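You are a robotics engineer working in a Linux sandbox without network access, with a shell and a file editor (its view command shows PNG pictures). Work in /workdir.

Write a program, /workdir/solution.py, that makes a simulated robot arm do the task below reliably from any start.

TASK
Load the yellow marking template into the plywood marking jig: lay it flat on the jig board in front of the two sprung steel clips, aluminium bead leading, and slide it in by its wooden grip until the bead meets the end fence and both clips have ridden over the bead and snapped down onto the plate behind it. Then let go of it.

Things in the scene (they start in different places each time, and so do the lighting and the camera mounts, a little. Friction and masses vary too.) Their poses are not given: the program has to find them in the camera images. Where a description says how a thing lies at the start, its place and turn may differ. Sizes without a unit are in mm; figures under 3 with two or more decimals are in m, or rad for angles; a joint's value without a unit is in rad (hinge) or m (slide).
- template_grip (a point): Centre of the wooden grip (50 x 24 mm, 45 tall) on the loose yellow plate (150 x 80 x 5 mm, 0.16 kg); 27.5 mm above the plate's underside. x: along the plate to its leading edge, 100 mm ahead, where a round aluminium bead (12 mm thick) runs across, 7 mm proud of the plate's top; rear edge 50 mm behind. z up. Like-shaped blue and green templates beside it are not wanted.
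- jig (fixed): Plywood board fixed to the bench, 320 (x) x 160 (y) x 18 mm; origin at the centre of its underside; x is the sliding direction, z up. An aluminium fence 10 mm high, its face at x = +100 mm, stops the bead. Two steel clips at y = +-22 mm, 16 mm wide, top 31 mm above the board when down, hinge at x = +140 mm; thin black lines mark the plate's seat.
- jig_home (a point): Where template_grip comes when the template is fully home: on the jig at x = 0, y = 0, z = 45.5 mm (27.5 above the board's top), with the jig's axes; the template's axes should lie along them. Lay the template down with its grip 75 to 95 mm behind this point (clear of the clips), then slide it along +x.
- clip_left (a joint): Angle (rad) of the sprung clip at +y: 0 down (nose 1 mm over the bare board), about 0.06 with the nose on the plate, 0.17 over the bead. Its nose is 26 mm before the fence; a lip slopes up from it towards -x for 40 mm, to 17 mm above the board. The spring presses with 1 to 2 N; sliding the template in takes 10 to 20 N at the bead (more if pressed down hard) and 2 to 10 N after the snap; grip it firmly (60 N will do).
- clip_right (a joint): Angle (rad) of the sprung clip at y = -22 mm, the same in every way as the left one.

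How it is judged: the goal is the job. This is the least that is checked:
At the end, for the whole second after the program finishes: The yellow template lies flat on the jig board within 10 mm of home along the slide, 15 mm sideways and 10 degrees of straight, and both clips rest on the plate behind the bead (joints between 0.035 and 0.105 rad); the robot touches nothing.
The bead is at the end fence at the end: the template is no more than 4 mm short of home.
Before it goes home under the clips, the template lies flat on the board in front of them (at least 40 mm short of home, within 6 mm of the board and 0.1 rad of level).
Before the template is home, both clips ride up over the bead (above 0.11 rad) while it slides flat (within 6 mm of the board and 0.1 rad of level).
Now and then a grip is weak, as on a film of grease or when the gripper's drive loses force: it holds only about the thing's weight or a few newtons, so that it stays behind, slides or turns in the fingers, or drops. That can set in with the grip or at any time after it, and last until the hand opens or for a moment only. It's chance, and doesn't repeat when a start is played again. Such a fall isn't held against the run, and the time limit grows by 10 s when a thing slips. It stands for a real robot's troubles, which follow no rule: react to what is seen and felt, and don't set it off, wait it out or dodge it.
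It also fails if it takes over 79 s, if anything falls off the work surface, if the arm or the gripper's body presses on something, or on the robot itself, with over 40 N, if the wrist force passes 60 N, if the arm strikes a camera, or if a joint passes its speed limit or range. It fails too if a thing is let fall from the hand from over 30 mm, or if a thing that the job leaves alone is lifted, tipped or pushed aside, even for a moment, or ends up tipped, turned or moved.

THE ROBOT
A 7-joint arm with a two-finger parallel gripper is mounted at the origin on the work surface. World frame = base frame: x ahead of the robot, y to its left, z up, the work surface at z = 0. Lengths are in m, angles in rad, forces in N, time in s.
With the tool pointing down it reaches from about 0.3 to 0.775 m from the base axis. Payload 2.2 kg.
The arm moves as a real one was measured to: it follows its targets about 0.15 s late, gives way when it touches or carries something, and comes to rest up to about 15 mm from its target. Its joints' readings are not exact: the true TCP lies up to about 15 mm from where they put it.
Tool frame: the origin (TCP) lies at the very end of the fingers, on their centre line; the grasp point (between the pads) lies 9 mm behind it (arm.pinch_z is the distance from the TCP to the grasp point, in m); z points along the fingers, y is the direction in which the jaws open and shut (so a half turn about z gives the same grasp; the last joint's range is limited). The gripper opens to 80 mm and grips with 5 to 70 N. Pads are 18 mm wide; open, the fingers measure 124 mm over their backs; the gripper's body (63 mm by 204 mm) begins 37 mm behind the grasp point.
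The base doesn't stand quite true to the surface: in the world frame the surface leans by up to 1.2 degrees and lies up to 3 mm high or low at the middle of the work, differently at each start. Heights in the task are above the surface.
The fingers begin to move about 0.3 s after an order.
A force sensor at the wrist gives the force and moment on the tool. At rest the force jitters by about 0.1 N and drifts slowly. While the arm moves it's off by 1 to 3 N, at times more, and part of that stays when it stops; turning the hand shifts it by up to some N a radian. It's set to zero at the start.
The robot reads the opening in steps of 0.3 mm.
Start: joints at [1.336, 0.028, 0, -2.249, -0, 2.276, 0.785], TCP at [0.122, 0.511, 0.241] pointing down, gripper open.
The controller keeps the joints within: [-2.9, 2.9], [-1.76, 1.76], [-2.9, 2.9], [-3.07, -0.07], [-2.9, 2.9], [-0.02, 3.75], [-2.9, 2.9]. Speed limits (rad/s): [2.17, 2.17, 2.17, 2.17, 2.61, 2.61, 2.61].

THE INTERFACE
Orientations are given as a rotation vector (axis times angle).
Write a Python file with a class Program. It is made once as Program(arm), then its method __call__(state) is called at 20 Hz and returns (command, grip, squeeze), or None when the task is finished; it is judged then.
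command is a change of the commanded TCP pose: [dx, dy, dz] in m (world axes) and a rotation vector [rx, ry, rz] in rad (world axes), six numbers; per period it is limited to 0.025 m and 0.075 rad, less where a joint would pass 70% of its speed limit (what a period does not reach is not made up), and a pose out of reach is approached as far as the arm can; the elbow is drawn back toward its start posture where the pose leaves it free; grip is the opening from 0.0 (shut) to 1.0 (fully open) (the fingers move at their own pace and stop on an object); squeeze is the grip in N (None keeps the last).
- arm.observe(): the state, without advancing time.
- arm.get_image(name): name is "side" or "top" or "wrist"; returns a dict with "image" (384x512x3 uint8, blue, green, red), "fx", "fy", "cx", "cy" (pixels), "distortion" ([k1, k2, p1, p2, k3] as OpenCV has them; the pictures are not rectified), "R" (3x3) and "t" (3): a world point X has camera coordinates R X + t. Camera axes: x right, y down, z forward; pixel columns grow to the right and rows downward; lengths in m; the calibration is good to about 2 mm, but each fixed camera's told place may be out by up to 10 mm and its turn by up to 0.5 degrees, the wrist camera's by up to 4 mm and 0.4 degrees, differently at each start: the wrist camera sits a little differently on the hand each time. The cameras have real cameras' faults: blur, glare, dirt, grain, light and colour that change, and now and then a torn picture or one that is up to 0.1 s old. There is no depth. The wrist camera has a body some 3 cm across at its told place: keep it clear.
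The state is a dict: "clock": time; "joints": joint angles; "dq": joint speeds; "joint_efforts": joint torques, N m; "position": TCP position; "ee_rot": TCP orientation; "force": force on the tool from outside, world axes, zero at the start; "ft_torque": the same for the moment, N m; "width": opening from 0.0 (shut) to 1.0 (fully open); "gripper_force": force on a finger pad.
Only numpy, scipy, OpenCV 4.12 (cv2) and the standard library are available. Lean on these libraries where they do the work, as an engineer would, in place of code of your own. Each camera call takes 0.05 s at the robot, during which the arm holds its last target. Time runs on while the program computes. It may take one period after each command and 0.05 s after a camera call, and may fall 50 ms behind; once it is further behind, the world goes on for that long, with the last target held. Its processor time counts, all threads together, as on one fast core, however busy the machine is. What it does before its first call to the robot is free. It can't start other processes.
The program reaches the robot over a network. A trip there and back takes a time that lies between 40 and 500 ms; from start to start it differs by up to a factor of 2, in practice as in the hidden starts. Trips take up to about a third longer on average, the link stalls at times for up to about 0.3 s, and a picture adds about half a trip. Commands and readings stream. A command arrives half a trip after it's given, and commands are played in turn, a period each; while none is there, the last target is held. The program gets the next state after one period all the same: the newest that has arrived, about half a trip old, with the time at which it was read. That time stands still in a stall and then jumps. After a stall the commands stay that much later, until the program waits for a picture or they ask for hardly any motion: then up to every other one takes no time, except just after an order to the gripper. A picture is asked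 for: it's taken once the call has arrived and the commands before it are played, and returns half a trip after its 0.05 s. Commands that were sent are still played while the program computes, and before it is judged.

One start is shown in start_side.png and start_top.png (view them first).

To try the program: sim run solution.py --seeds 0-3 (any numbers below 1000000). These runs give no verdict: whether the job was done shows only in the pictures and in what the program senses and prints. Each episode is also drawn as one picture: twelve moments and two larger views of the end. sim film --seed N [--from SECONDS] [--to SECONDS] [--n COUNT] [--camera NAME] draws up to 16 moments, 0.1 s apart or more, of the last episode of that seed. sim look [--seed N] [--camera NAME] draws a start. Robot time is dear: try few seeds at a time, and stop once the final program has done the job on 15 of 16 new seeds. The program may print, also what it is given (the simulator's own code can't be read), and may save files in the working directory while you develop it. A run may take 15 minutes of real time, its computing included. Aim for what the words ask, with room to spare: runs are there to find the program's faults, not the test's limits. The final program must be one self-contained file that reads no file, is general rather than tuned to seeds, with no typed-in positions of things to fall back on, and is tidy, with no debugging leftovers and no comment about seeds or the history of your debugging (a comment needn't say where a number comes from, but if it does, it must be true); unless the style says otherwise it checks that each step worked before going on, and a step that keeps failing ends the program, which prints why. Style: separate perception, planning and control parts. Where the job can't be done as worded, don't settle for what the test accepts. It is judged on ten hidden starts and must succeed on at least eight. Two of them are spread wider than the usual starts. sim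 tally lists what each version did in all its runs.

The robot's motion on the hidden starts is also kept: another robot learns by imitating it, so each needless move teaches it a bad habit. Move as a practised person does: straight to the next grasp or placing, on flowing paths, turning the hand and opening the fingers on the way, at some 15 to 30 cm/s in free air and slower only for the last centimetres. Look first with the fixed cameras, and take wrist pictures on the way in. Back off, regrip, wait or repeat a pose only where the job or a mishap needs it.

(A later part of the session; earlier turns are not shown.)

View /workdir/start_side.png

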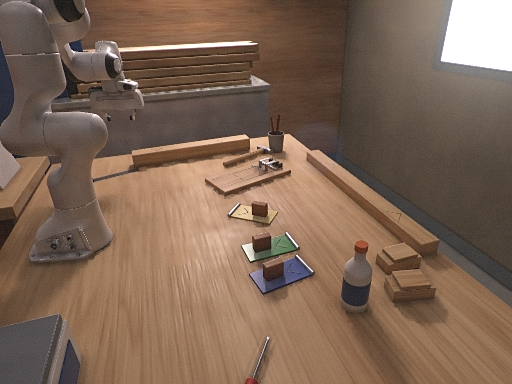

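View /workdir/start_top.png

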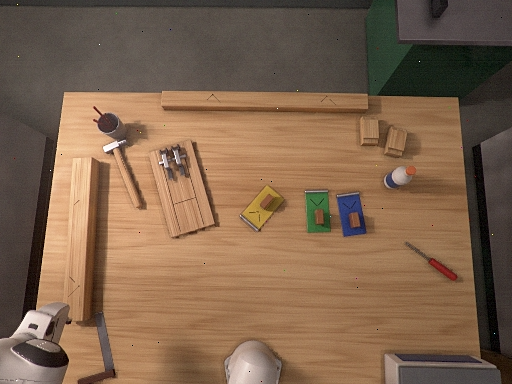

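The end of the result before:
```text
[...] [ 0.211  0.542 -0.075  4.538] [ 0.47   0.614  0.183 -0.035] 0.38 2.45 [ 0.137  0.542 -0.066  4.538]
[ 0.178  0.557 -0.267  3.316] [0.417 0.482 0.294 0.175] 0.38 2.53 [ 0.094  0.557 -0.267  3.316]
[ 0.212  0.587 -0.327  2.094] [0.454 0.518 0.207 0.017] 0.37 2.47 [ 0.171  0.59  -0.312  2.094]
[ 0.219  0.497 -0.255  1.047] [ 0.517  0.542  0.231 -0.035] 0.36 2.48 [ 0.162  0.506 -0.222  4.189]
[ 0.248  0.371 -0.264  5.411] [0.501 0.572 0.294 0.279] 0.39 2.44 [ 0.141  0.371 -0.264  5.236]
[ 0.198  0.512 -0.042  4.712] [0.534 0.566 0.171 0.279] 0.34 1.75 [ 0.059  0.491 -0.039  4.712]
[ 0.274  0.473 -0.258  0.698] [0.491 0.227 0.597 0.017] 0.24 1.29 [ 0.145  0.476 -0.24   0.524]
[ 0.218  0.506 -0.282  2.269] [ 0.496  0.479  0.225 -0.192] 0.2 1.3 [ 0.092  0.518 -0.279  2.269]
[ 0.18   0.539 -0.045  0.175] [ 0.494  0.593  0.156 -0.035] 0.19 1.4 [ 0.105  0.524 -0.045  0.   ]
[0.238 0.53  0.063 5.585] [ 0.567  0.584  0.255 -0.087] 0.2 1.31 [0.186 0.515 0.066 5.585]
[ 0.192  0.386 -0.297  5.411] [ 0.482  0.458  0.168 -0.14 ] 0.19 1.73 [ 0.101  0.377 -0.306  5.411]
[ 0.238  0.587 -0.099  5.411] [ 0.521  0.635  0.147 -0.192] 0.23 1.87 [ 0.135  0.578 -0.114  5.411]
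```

```bash
cd /workdir; mkdir -p ex; (sed '/^if __name__/,$d' coarse.py; cat <<'E'
import pickle,os
def down(yaw): return Rot.from_euler('z',yaw)*Rot.from_euler('x',np.pi)
class Program:
    def __init__(s,arm):
        s.arm=arm; s.g=s.run(); s.log=[]; s.pics=[]; s.grip=1.; s.sq=60
    def __call__(s,st):
        s.st=st
        try: c=next(s.g)
        except StopIteration:
            pickle.dump((s.log,s.pics),open('ex/%d.pkl'%(s.id),'wb')); return None
        s.log.append((st,s.p.copy(),s.yaw,s.grip))
        return c,s.grip,s.sq
    def move(s,p,yaw,v=0.25):
        p0,y0=s.p.copy(),s.yaw; p=np.array(p)
        T=max(np.linalg.norm(p-p0)/v*1.5,abs(yaw-y0)/1.2*1.5,0.5); n=int(T*20)+1
        for i in range(1,n+1):
            u=i/n; u=u*u*(3-2*u); q=p0+u*(p-p0); y=y0+u*(yaw-y0)
            c=np.r_[q-s.p,0,0,y-s.yaw]; s.p,s.yaw=q,y
            yield c
    def wait(s,n):
        for i in range(n): yield np.zeros(6)
    def pic(s,tag,n='wrist'):
        a=s.st; im=s.arm.get_image(n); s.pics.append((tag,im,a,s.arm.observe(),len(s.log)))
    def run(s):
        s.p=s.st['position'].copy(); x=Rot.from_rotvec(s.st['ee_rot']).as_matrix()[:,0]; s.yaw=np.arctan2(x[1],x[0])
        c=s.arm.get_image('top'); t=find_t(c); j=find_j(c); print(t,j); s.id=int(t[1]*1000)*1000+int(j[2]*1000)
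        s.pics.append(('top',c,t,j,0))
        yield from s.wait(2)
        d=np.array([np.cos(j[3]),np.sin(j[3])]); J=np.array(j[1:3])
        yield from s.move([*(J-0.02*d),0.22],j[3]); s.pic('jig0'); yield from s.wait(20); s.pic('jig1')
        ty=(t[3]+np.pi/2)%np.pi-np.pi/2
        yield from s.move([t[1],t[2],0.15],ty); s.pic('t0'); yield from s.wait(20); s.pic('t1')
        yield from s.move([t[1],t[2],0.08],ty); yield from s.wait(10); s.pic('t2')
        yield from s.move([t[1],t[2],0.028],ty,0.1); yield from s.wait(10); s.pic('t3')
        s.grip=0; yield from s.wait(30); s.pic('g')
        yield from s.move([t[1],t[2],0.12],ty); yield from s.wait(10); s.pic('lift')
        fl=np.cos(ty-t[3])<0
        yaw=j[3]+(np.pi if fl else 0)
        yield from s.move([*(J-0.085*d),0.12],yaw); yield from s.wait(10); s.pic('h1')
        yield from s.move([*(J-0.085*d),0.075],yaw); yield from s.wait(10); s.pic('h2'); s.pic('top2','top'); s.pic('side2','side')
        for i in range(120):
            f0=s.st['force'][2] if i==0 else f0
            if s.st['force'][2]-f0>12: break
            s.p=s.p+[0,0,-0.0006]; yield np.array([0,0,-0.0006,0,0,0])
        yield from s.wait(15); s.pic('down')
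        s.p=s.p+[0,0,0.003]; yield np.array([0,0,0.003,0,0,0])
        F0=s.st['force'][:2]@d
        for i in range(130):
            if s.st['force'][:2]@d-F0<-28: break
            s.p=s.p+[*(d*0.001),0]; yield np.r_[d*0.001,0,0,0,0]
        yield from s.wait(15); s.pic('home')
        s.grip=1; yield from s.wait(25)
        yield from s.move(s.p+[0,0,0.1],yaw); s.pic('end');s.pic('top3','top'); s.pic('side3','side')
E
) > explore.py; sim run explore.py --seeds 0,3 ; ls ex pics
```

```text
seed 0: ran (42.12 s, 1.1 s of it while the program computed)
  peaks (forces smoothed over 0.04 s; joint_speed as a share of its limit): {'wrist_N': 47.48, 'joint_speed': 0.43}
  printed:
    (0.26149308681488037, 0.569, -0.06899999999999995, np.float64(3.6651914291880923)) (0.6004119229465937, 0.5840000000000001, 0.15900000000000003, np.float64(-0.19198621771937624))
seed 3: ran (50.26 s, 1.55 s of it while the program computed)
  peaks (forces smoothed over 0.04 s; joint_speed as a share of its limit): {'wrist_N': 41.49, 'joint_speed': 0.28}
  printed:
    (0.17751875519752502, 0.5569999999999999, -0.26699999999999996, np.float64(3.3161255787892263)) (0.4174531854653661, 0.48200000000000004, 0.29400000000000004, np.float64(0.17453292519943295))
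seed 0 drawn, picture: /workdir/pics/film_18_0.png
seed 3 drawn, picture: /workdir/pics/film_18_3.png
2 run
ex:
556294.pkl
569159.pkl

pics:
film_18_0.png
film_18_3.png
look_1.png
look_2.png
look_3.png
look_4.png
```

```bash
cd /workdir; cat > m2.py <<'E'
import pickle,sys,cv2,numpy as np
for k,f in enumerate(sys.argv[1:]):
    log,pics=pickle.load(open(f,'rb'))
    ims=[]
    for p in pics:
        if p[0][:3] in('top','sid'): continue
        i=p[1]['image'].copy(); cv2.putText(i,p[0],(5,20),0,0.7,(0,0,255),2); ims.append(i)
    while len(ims)%4: ims.append(ims[0]*0)
    cv2.imwrite('m%d.png'%k,np.vstack([np.hstack(ims[i:i+4]) for i in range(0,len(ims),4)]))
E
python3 m2.py ex/569159.pkl ex/556294.pkl
```

View /workdir/m0.png

View /workdir/m1.png

View /workdir/pics/film_18_0.png

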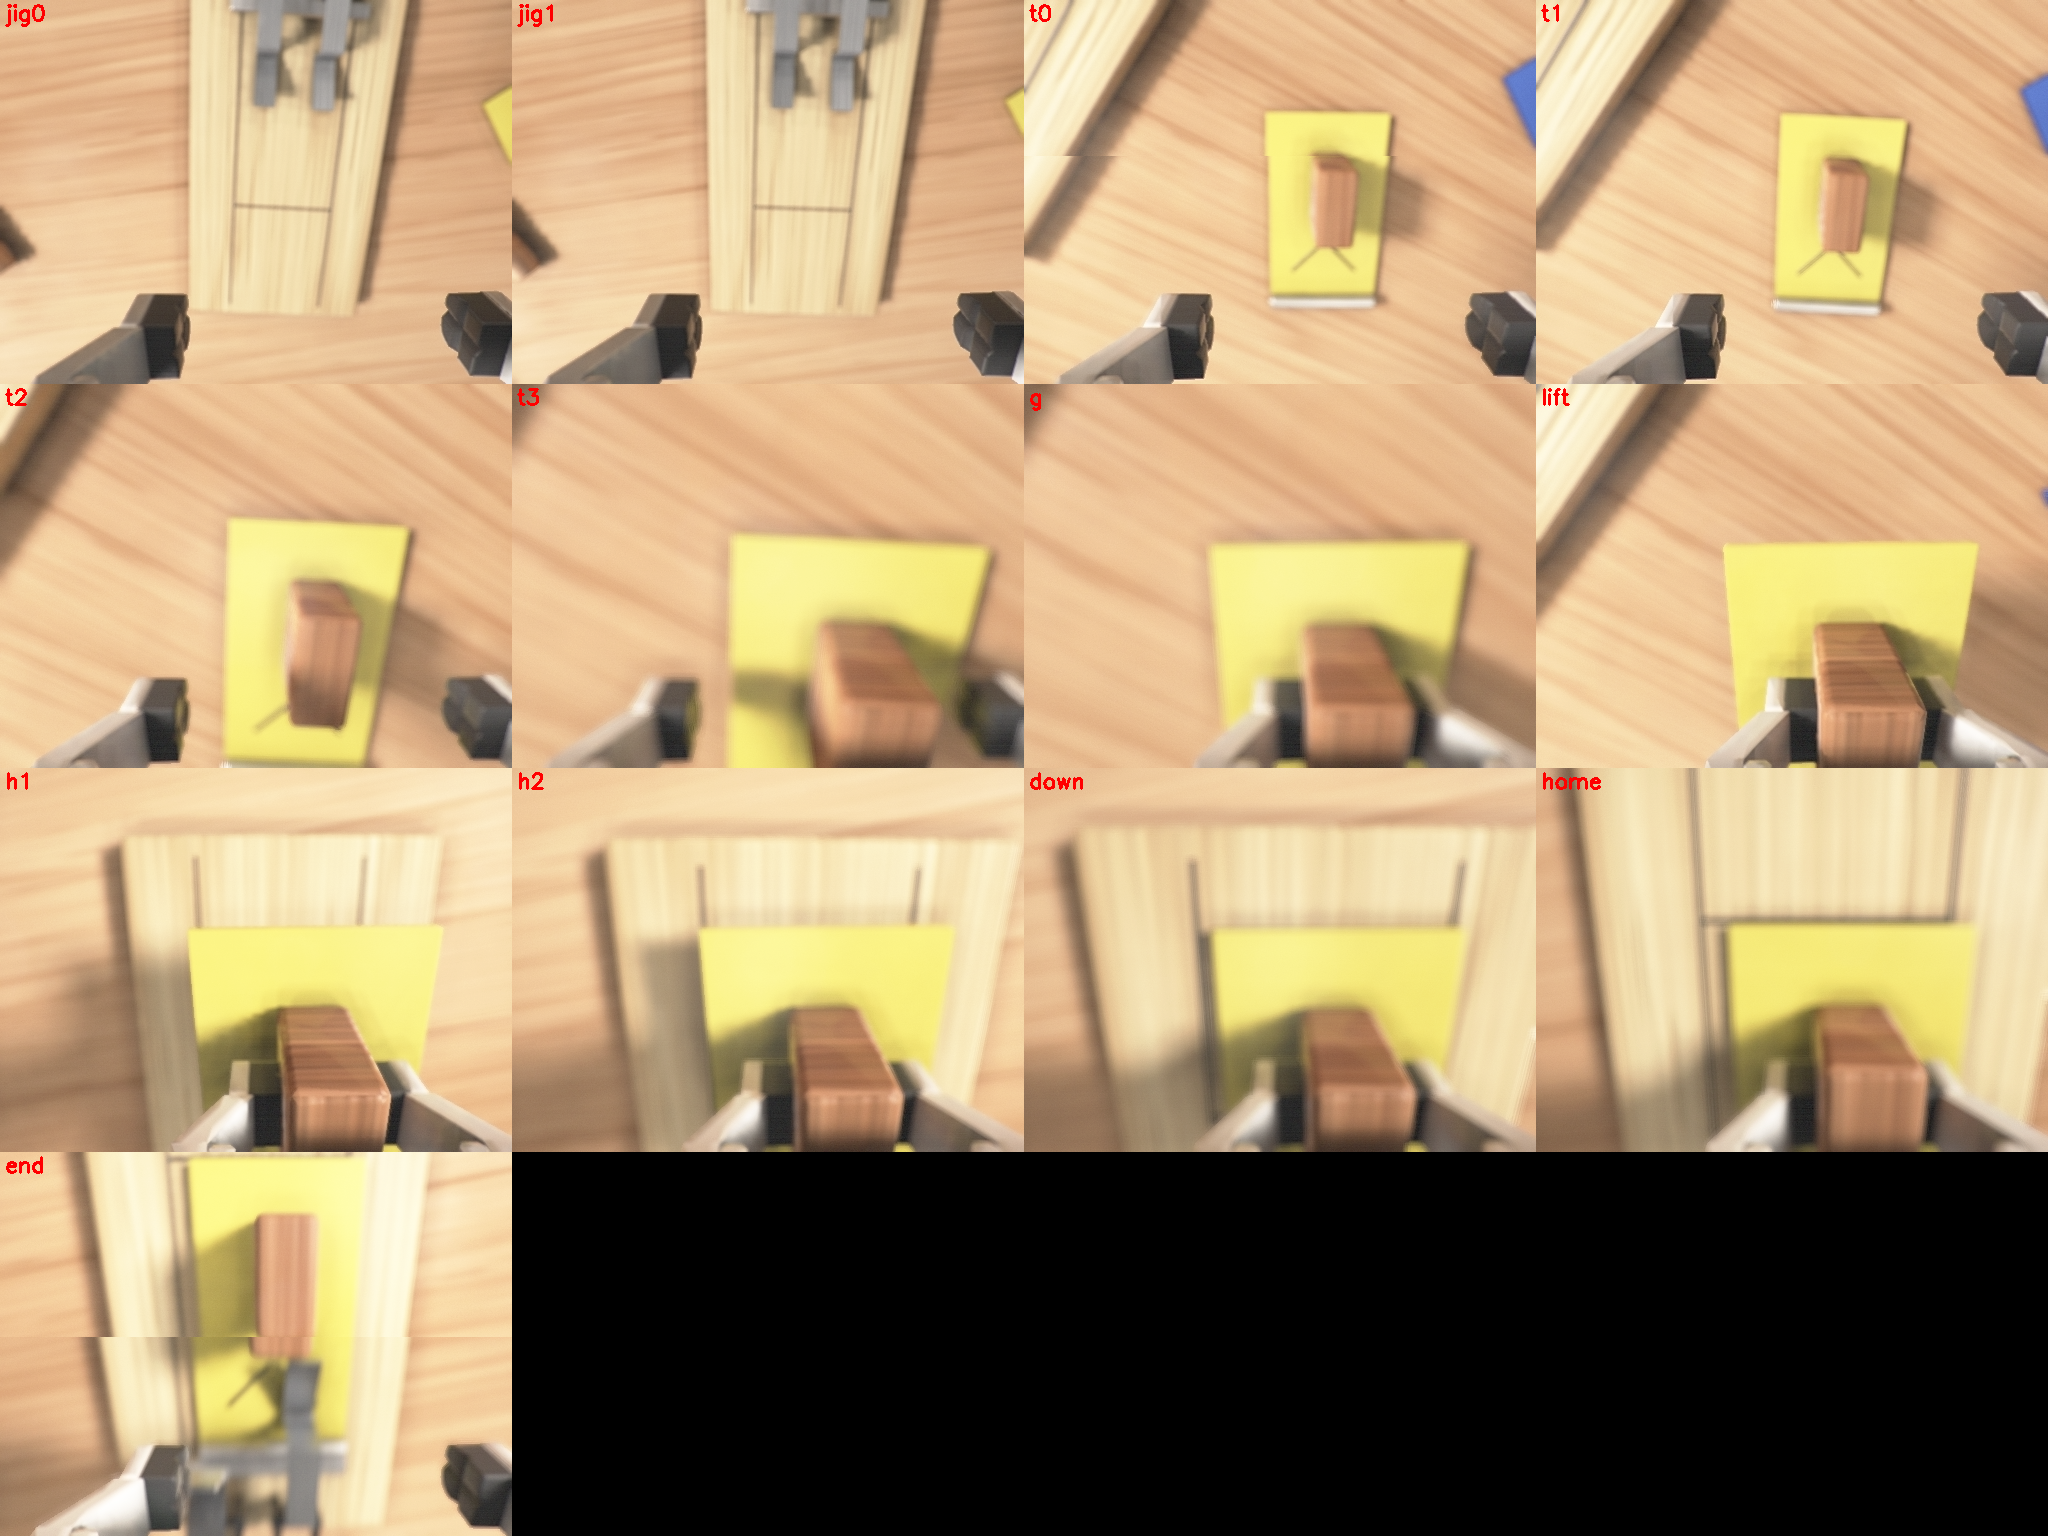

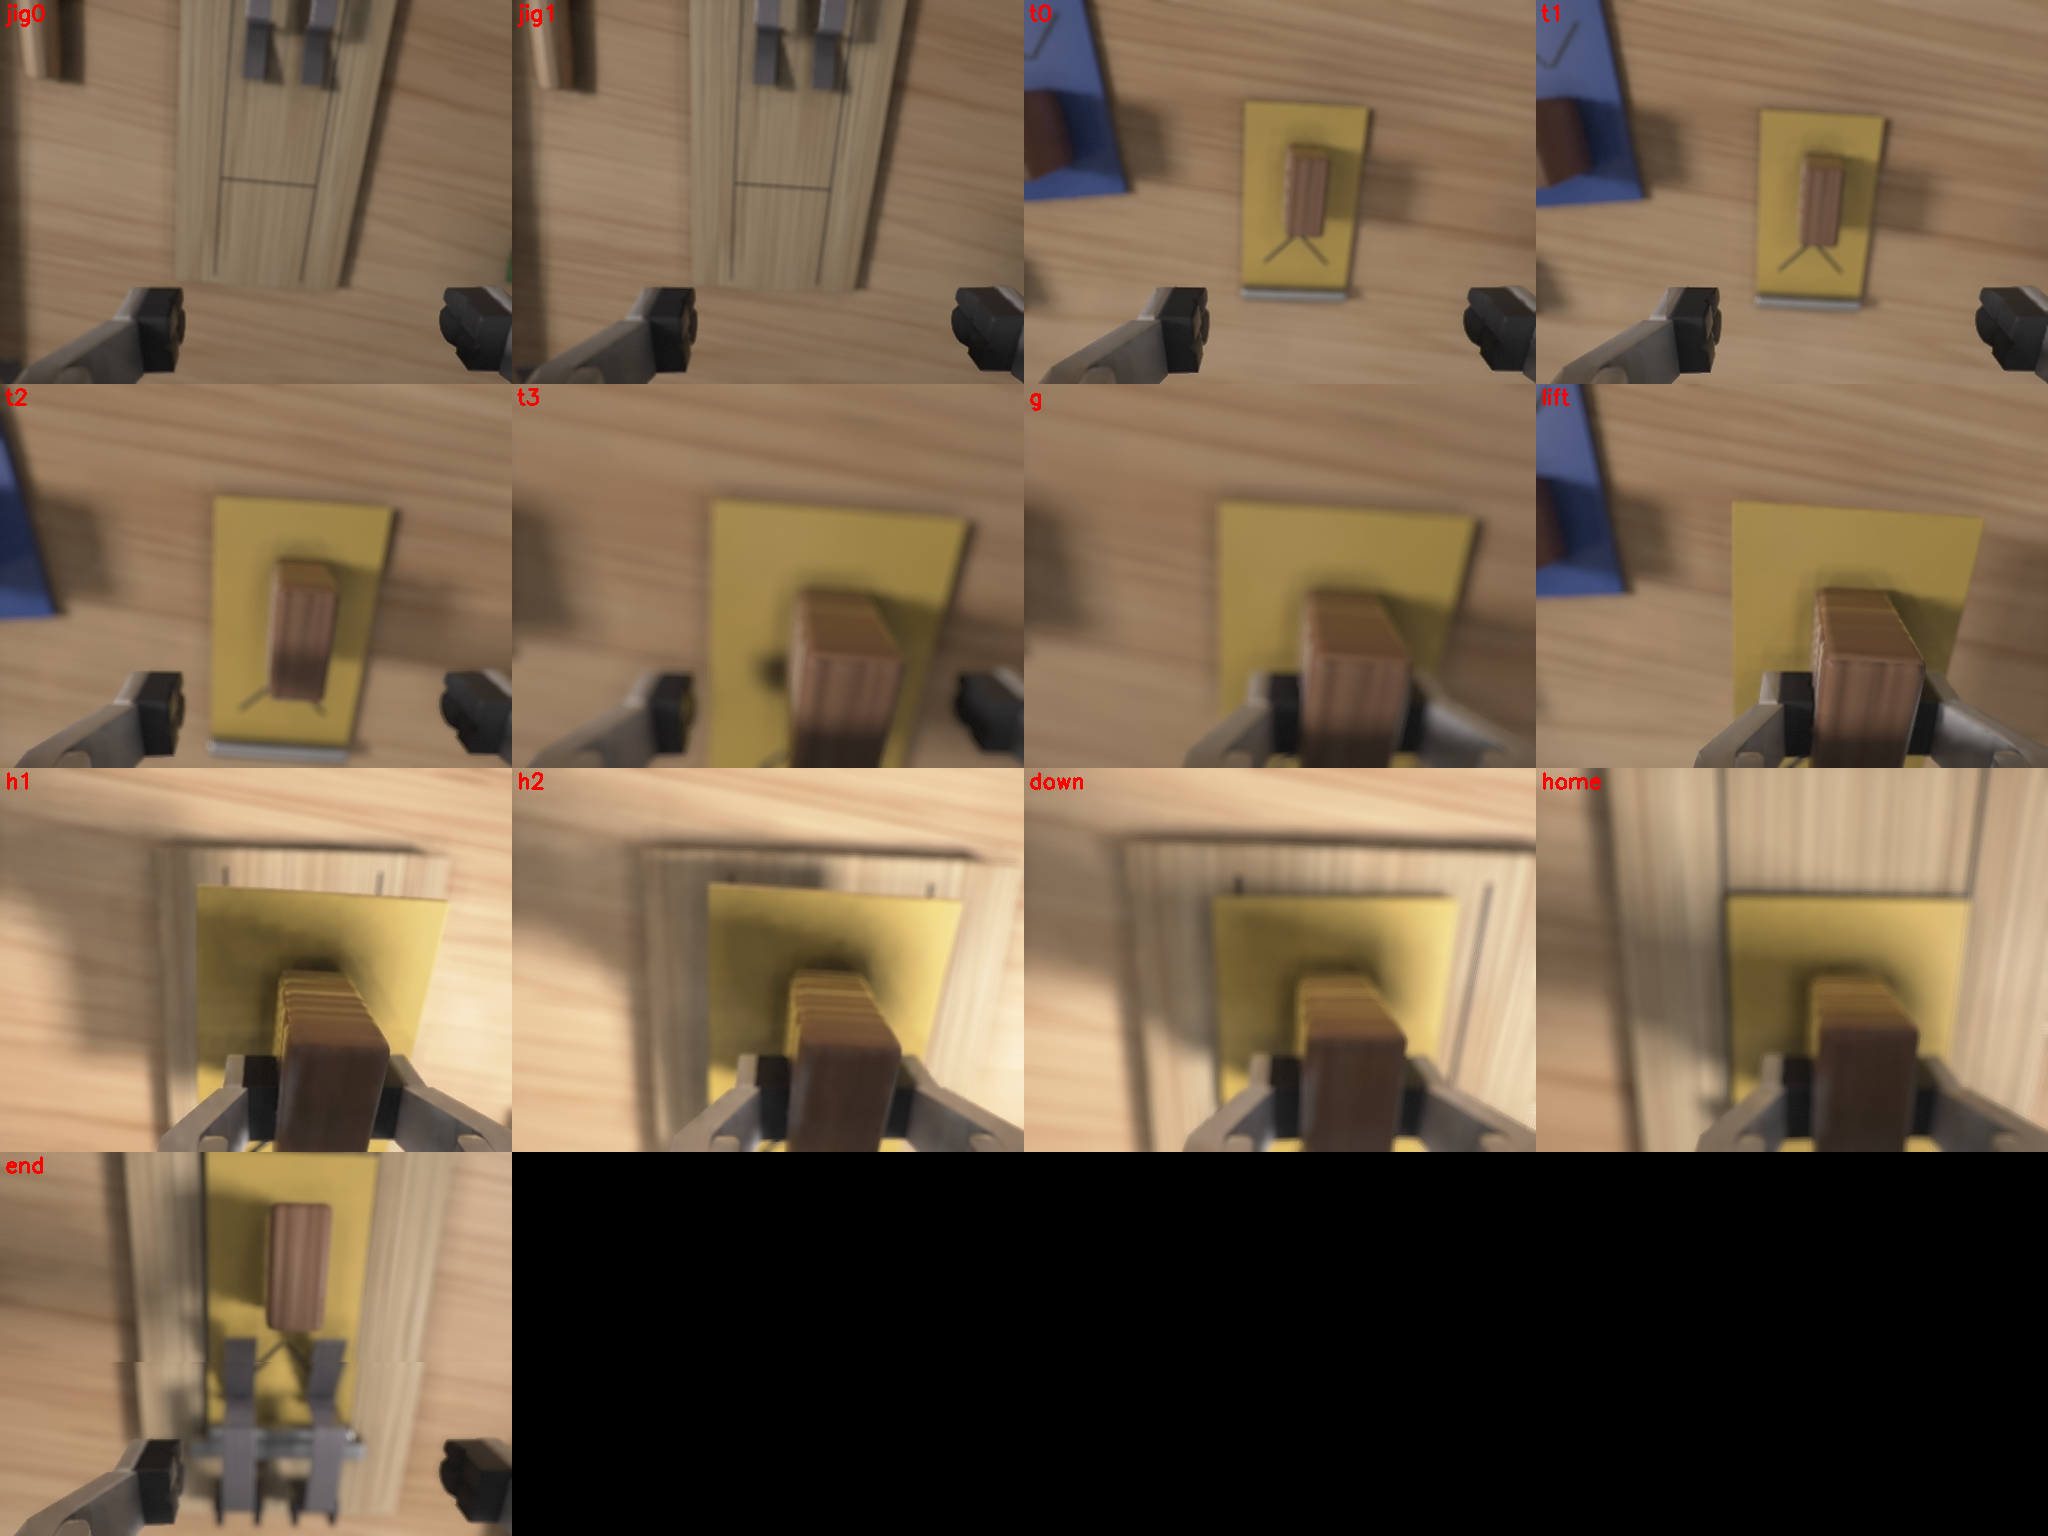

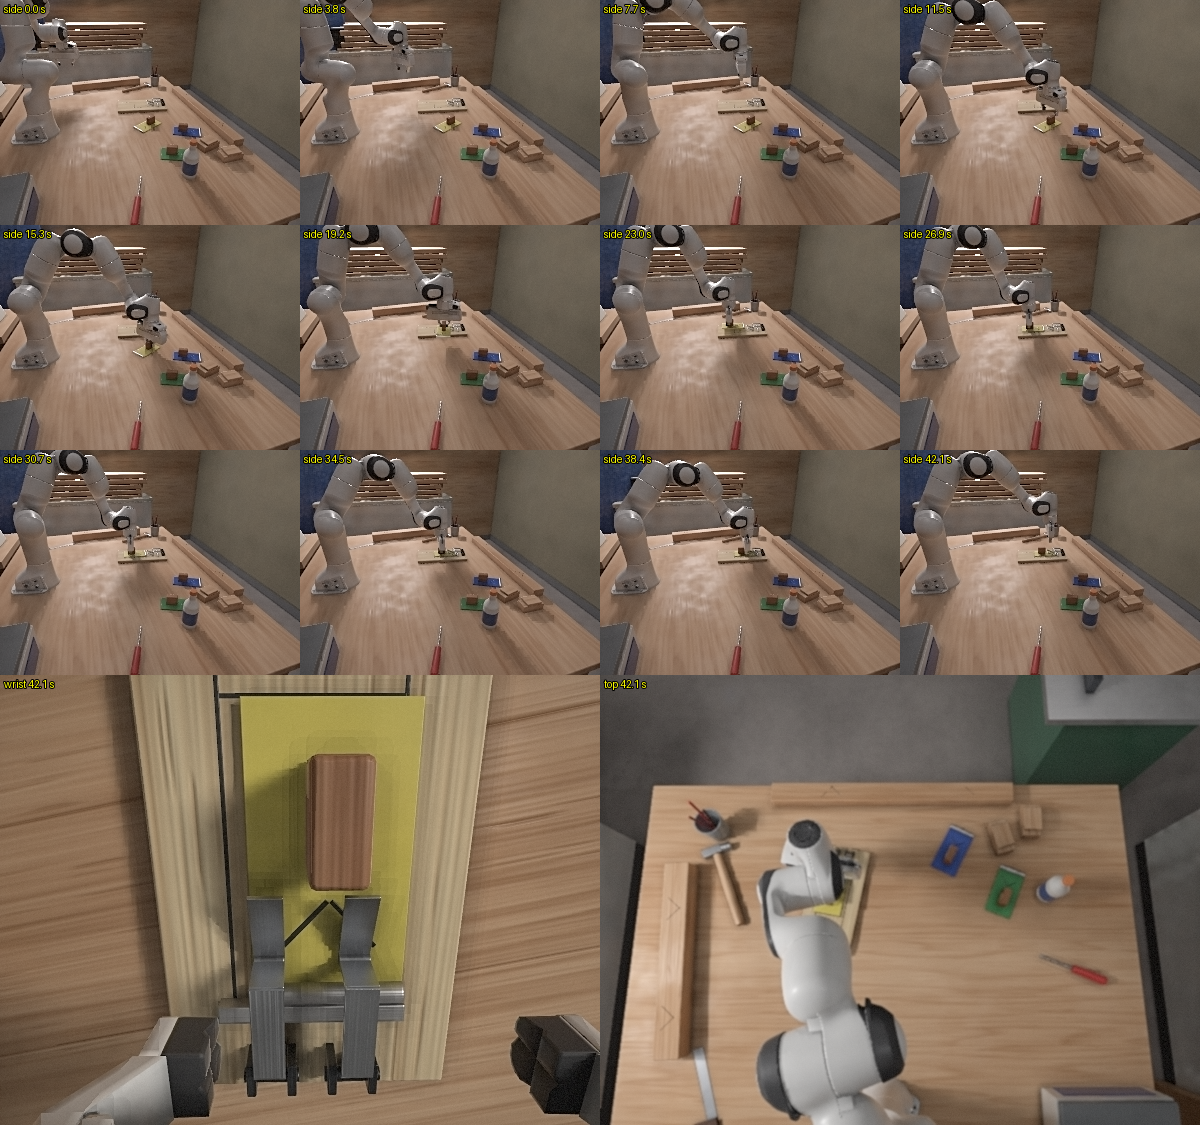

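```bash
cd /workdir; python3 -c "import matplotlib; print(matplotlib.__version__)"; cat > pl.py <<'E'
import numpy as np,cv2
def plot(series,fn,W=1800,H=210):
    out=[]
    for name,t,Y in series:
        Y=np.array(Y,float).reshape(len(t),-1); t=np.array(t); im=np.full((H,W,3),255,np.uint8)
        lo,hi=Y.min(),Y.max(); hi=max(hi,lo+1e-6)
        fx=lambda x:(60+(x-t[0])/(t[-1]-t[0])*(W-70)); fy=lambda y:(H-15-(y-lo)/(hi-lo)*(H-30))
        st=10**np.floor(np.log10((hi-lo)/2.5)); st*=1 if (hi-lo)/st<8 else 2 if (hi-lo)/st<16 else 5
        for v in np.arange(np.ceil(lo/st)*st,hi,st):
            cv2.line(im,(60,int(fy(v))),(W,int(fy(v))),(220,)*3); cv2.putText(im,'%.4g'%round(v,6),(0,int(fy(v))),0,.4,(0,0,0))
        for v in np.arange(np.ceil(t[0]),t[-1]):
            cv2.line(im,(int(fx(v)),0),(int(fx(v)),H),(220,)*3); cv2.putText(im,'%d'%v,(int(fx(v)),H-2),0,.4,(0,0,0))
        for k in range(Y.shape[1]):
            cv2.polylines(im,[np.c_[fx(t),fy(Y[:,k])].astype(np.int32)],False,[(0,0,255),(0,160,0),(255,0,0),(0,0,0),(200,0,200),(200,200,0)][k],1,cv2.LINE_AA)
        cv2.putText(im,name,(70,14),0,.5,(0,0,0)); out.append(im)
    cv2.imwrite(fn,np.vstack(out))
if __name__=='__main__':
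    import pickle,sys
    from scipy.spatial.transform import Rotation as Rot
    for k,f in enumerate(sys.argv[1:]):
        log,pics=pickle.load(open(f,'rb')); t=[l[0]['clock'] for l in log]
        g=lambda n:np.array([l[0][n] for l in log]); P=np.array([l[1] for l in log])
        re=[(Rot.from_rotvec(l[0]['ee_rot'])*(Rot.from_euler('z',l[2])*Rot.from_euler('x',np.pi)).inv()).as_rotvec() for l in log]
        plot([('pos',t,g('position')),('err mm',t,np.clip(1000*(g('position')-P),-25,25)),('rot err deg',t,np.clip(np.degrees(re),-4,4)),('F',t,g('force')),('T',t,g('ft_torque')),('w mm, gf, cmd',t,np.c_[g('width')*80,g('gripper_force'),[l[3]*80 for l in log]])],'m%d.png'%k)
        for p in pics[1:]:
            if p[0][:3] in('top','sid'):continue
            c=p[1]; C=-c['R'].T@c['t']; o=[]
            for s in (p[2],p[3]):
                R=Rot.from_rotvec(s['ee_rot']); o+=[s['clock'],*(1000*R.inv().apply(C-s['position'])),*np.degrees((R.inv()*Rot.from_matrix(c['R'].T)).as_euler('zyx'))]
            print(p[0],np.round(o,2).tolist(), round(p[3]['width']*80,1))
E
python3 pl.py ex/569159.pkl ex/556294.pkl
```

View /workdir/m0.png

View /workdir/m1.png

```text
jig0 [4.95, 92.64, 3.5, -89.66, 94.97, -18.22, 1.38, 5.5, 64.07, -17.75, -93.12, 89.18, -18.24, -0.25] 80.1
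jig1 [6.47, 67.9, -16.91, -91.74, 90.18, -18.56, 0.36, 6.99, 67.56, -16.7, -92.3, 89.99, -18.33, -0.12] 80.1
t0 [8.49, 48.23, 19.13, -75.5, 79.63, -17.99, -3.28, 9.02, 70.63, -18.48, -94.08, 92.03, -18.55, 0.54] 80.1
t1 [10.02, 67.85, -16.61, -92.26, 90.07, -18.26, 0.22, 10.51, 67.71, -16.68, -92.17, 90.09, -18.42, -0.0] 80.1
t2 [11.59, 70.84, -14.27, -95.95, 90.1, -17.85, -0.13, 12.08, 67.71, -16.66, -92.15, 90.02, -18.44, -0.06] 80.1
t3 [13.4, 68.6, -16.02, -93.17, 89.92, -18.26, -0.08, 13.93, 67.76, -16.62, -92.18, 90.11, -18.4, 0.03] 80.1
g [15.42, 67.68, -16.75, -92.15, 89.95, -18.39, 0.0, 15.92, 67.72, -16.64, -92.16, 90.08, -18.4, 0.03] 23.5
lift [17.02, 62.22, -20.62, -88.38, 89.97, -19.08, 0.45, 17.55, 67.72, -16.66, -92.15, 90.06, -18.4, 0.02] 23.5
h1 [21.08, 66.91, -18.72, -91.08, 89.07, -18.67, 0.24, 21.66, 67.66, -16.73, -92.11, 90.21, -18.24, -0.14] 23.5
h2 [22.71, 67.4, -16.48, -89.62, 89.88, -18.79, 0.29, 23.32, 67.81, -16.61, -92.4, 90.1, -18.3, -0.1] 23.5
down [28.86, 67.71, -16.66, -92.15, 90.04, -18.38, 0.01, 29.55, 67.7, -16.67, -92.16, 90.05, -18.4, 0.02] 23.5
home [36.82, 67.71, -16.66, -92.16, 90.05, -18.4, 0.02, 37.31, 67.71, -16.66, -92.16, 90.05, -18.4, 0.02] 23.5
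end [39.22, 51.0, -24.85, -163.01, 90.97, -21.29, -0.32, 39.69, 69.84, -12.8, -73.75, 89.96, -18.27, 0.0] 80.1
jig0 [4.59, 113.98, 74.69, -87.03, 105.57, -17.26, 4.37, 5.44, 63.29, -20.23, -93.02, 88.78, -18.43, -0.36] 80.1
jig1 [6.46, 67.92, -16.75, -91.89, 90.16, -18.5, 0.3, 7.29, 67.6, -16.77, -92.22, 90.01, -18.37, -0.05] 80.1
t0 [10.71, 71.49, 44.56, -81.13, 89.98, -17.93, -0.39, 11.55, 66.0, -19.47, -93.01, 90.04, -18.5, -0.3] 80.1
t1 [12.55, 68.12, -16.64, -91.81, 89.68, -18.16, 0.34, 13.43, 67.75, -16.78, -92.27, 90.23, -18.42, 0.03] 80.1
t2 [14.48, 71.72, -13.58, -60.99, 89.86, -17.93, -0.41, 15.37, 67.89, -16.57, -92.37, 90.2, -18.4, 0.01] 80.1
t3 [16.68, 69.71, -15.15, -82.82, 89.68, -18.16, -0.25, 17.49, 67.83, -16.63, -92.23, 90.15, -18.4, 0.03] 80.1
g [18.96, 67.78, -16.52, -92.17, 90.03, -18.42, -0.02, 19.87, 67.7, -16.68, -92.16, 90.04, -18.4, 0.02] 23.9
lift [20.99, 62.07, -20.65, -129.52, 90.07, -19.26, 0.85, 21.88, 67.78, -16.74, -92.18, 90.04, -18.4, 0.02] 23.9
h1 [26.33, 65.87, -16.38, -90.54, 87.18, -18.6, -0.37, 27.18, 67.86, -16.86, -92.47, 90.22, -18.33, -0.11] 23.9
h2 [28.22, 63.62, -15.19, -77.9, 89.73, -18.58, -0.1, 29.0, 67.62, -16.51, -92.7, 90.15, -18.33, -0.23] 23.9
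down [35.49, 67.69, -16.66, -92.18, 90.05, -18.38, 0.0, 36.27, 67.71, -16.66, -92.16, 90.05, -18.4, 0.02] 23.5
home [43.62, 67.63, -16.62, -92.26, 90.07, -18.33, 0.04, 44.45, 67.71, -16.65, -92.17, 90.05, -18.4, 0.02] 23.5
end [46.28, 57.24, -12.59, -178.17, 90.01, -20.5, -0.77, 47.18, 62.35, -14.67, -82.55, 90.05, -18.97, -0.19] 80.1
Traceback (most recent call last):
  File "<string>", line 1, in <module>
    import matplotlib; print(matplotlib.__version__)
    ^^^^^^^^^^^^^^^^^
ModuleNotFoundError: No module named 'matplotlib'
```

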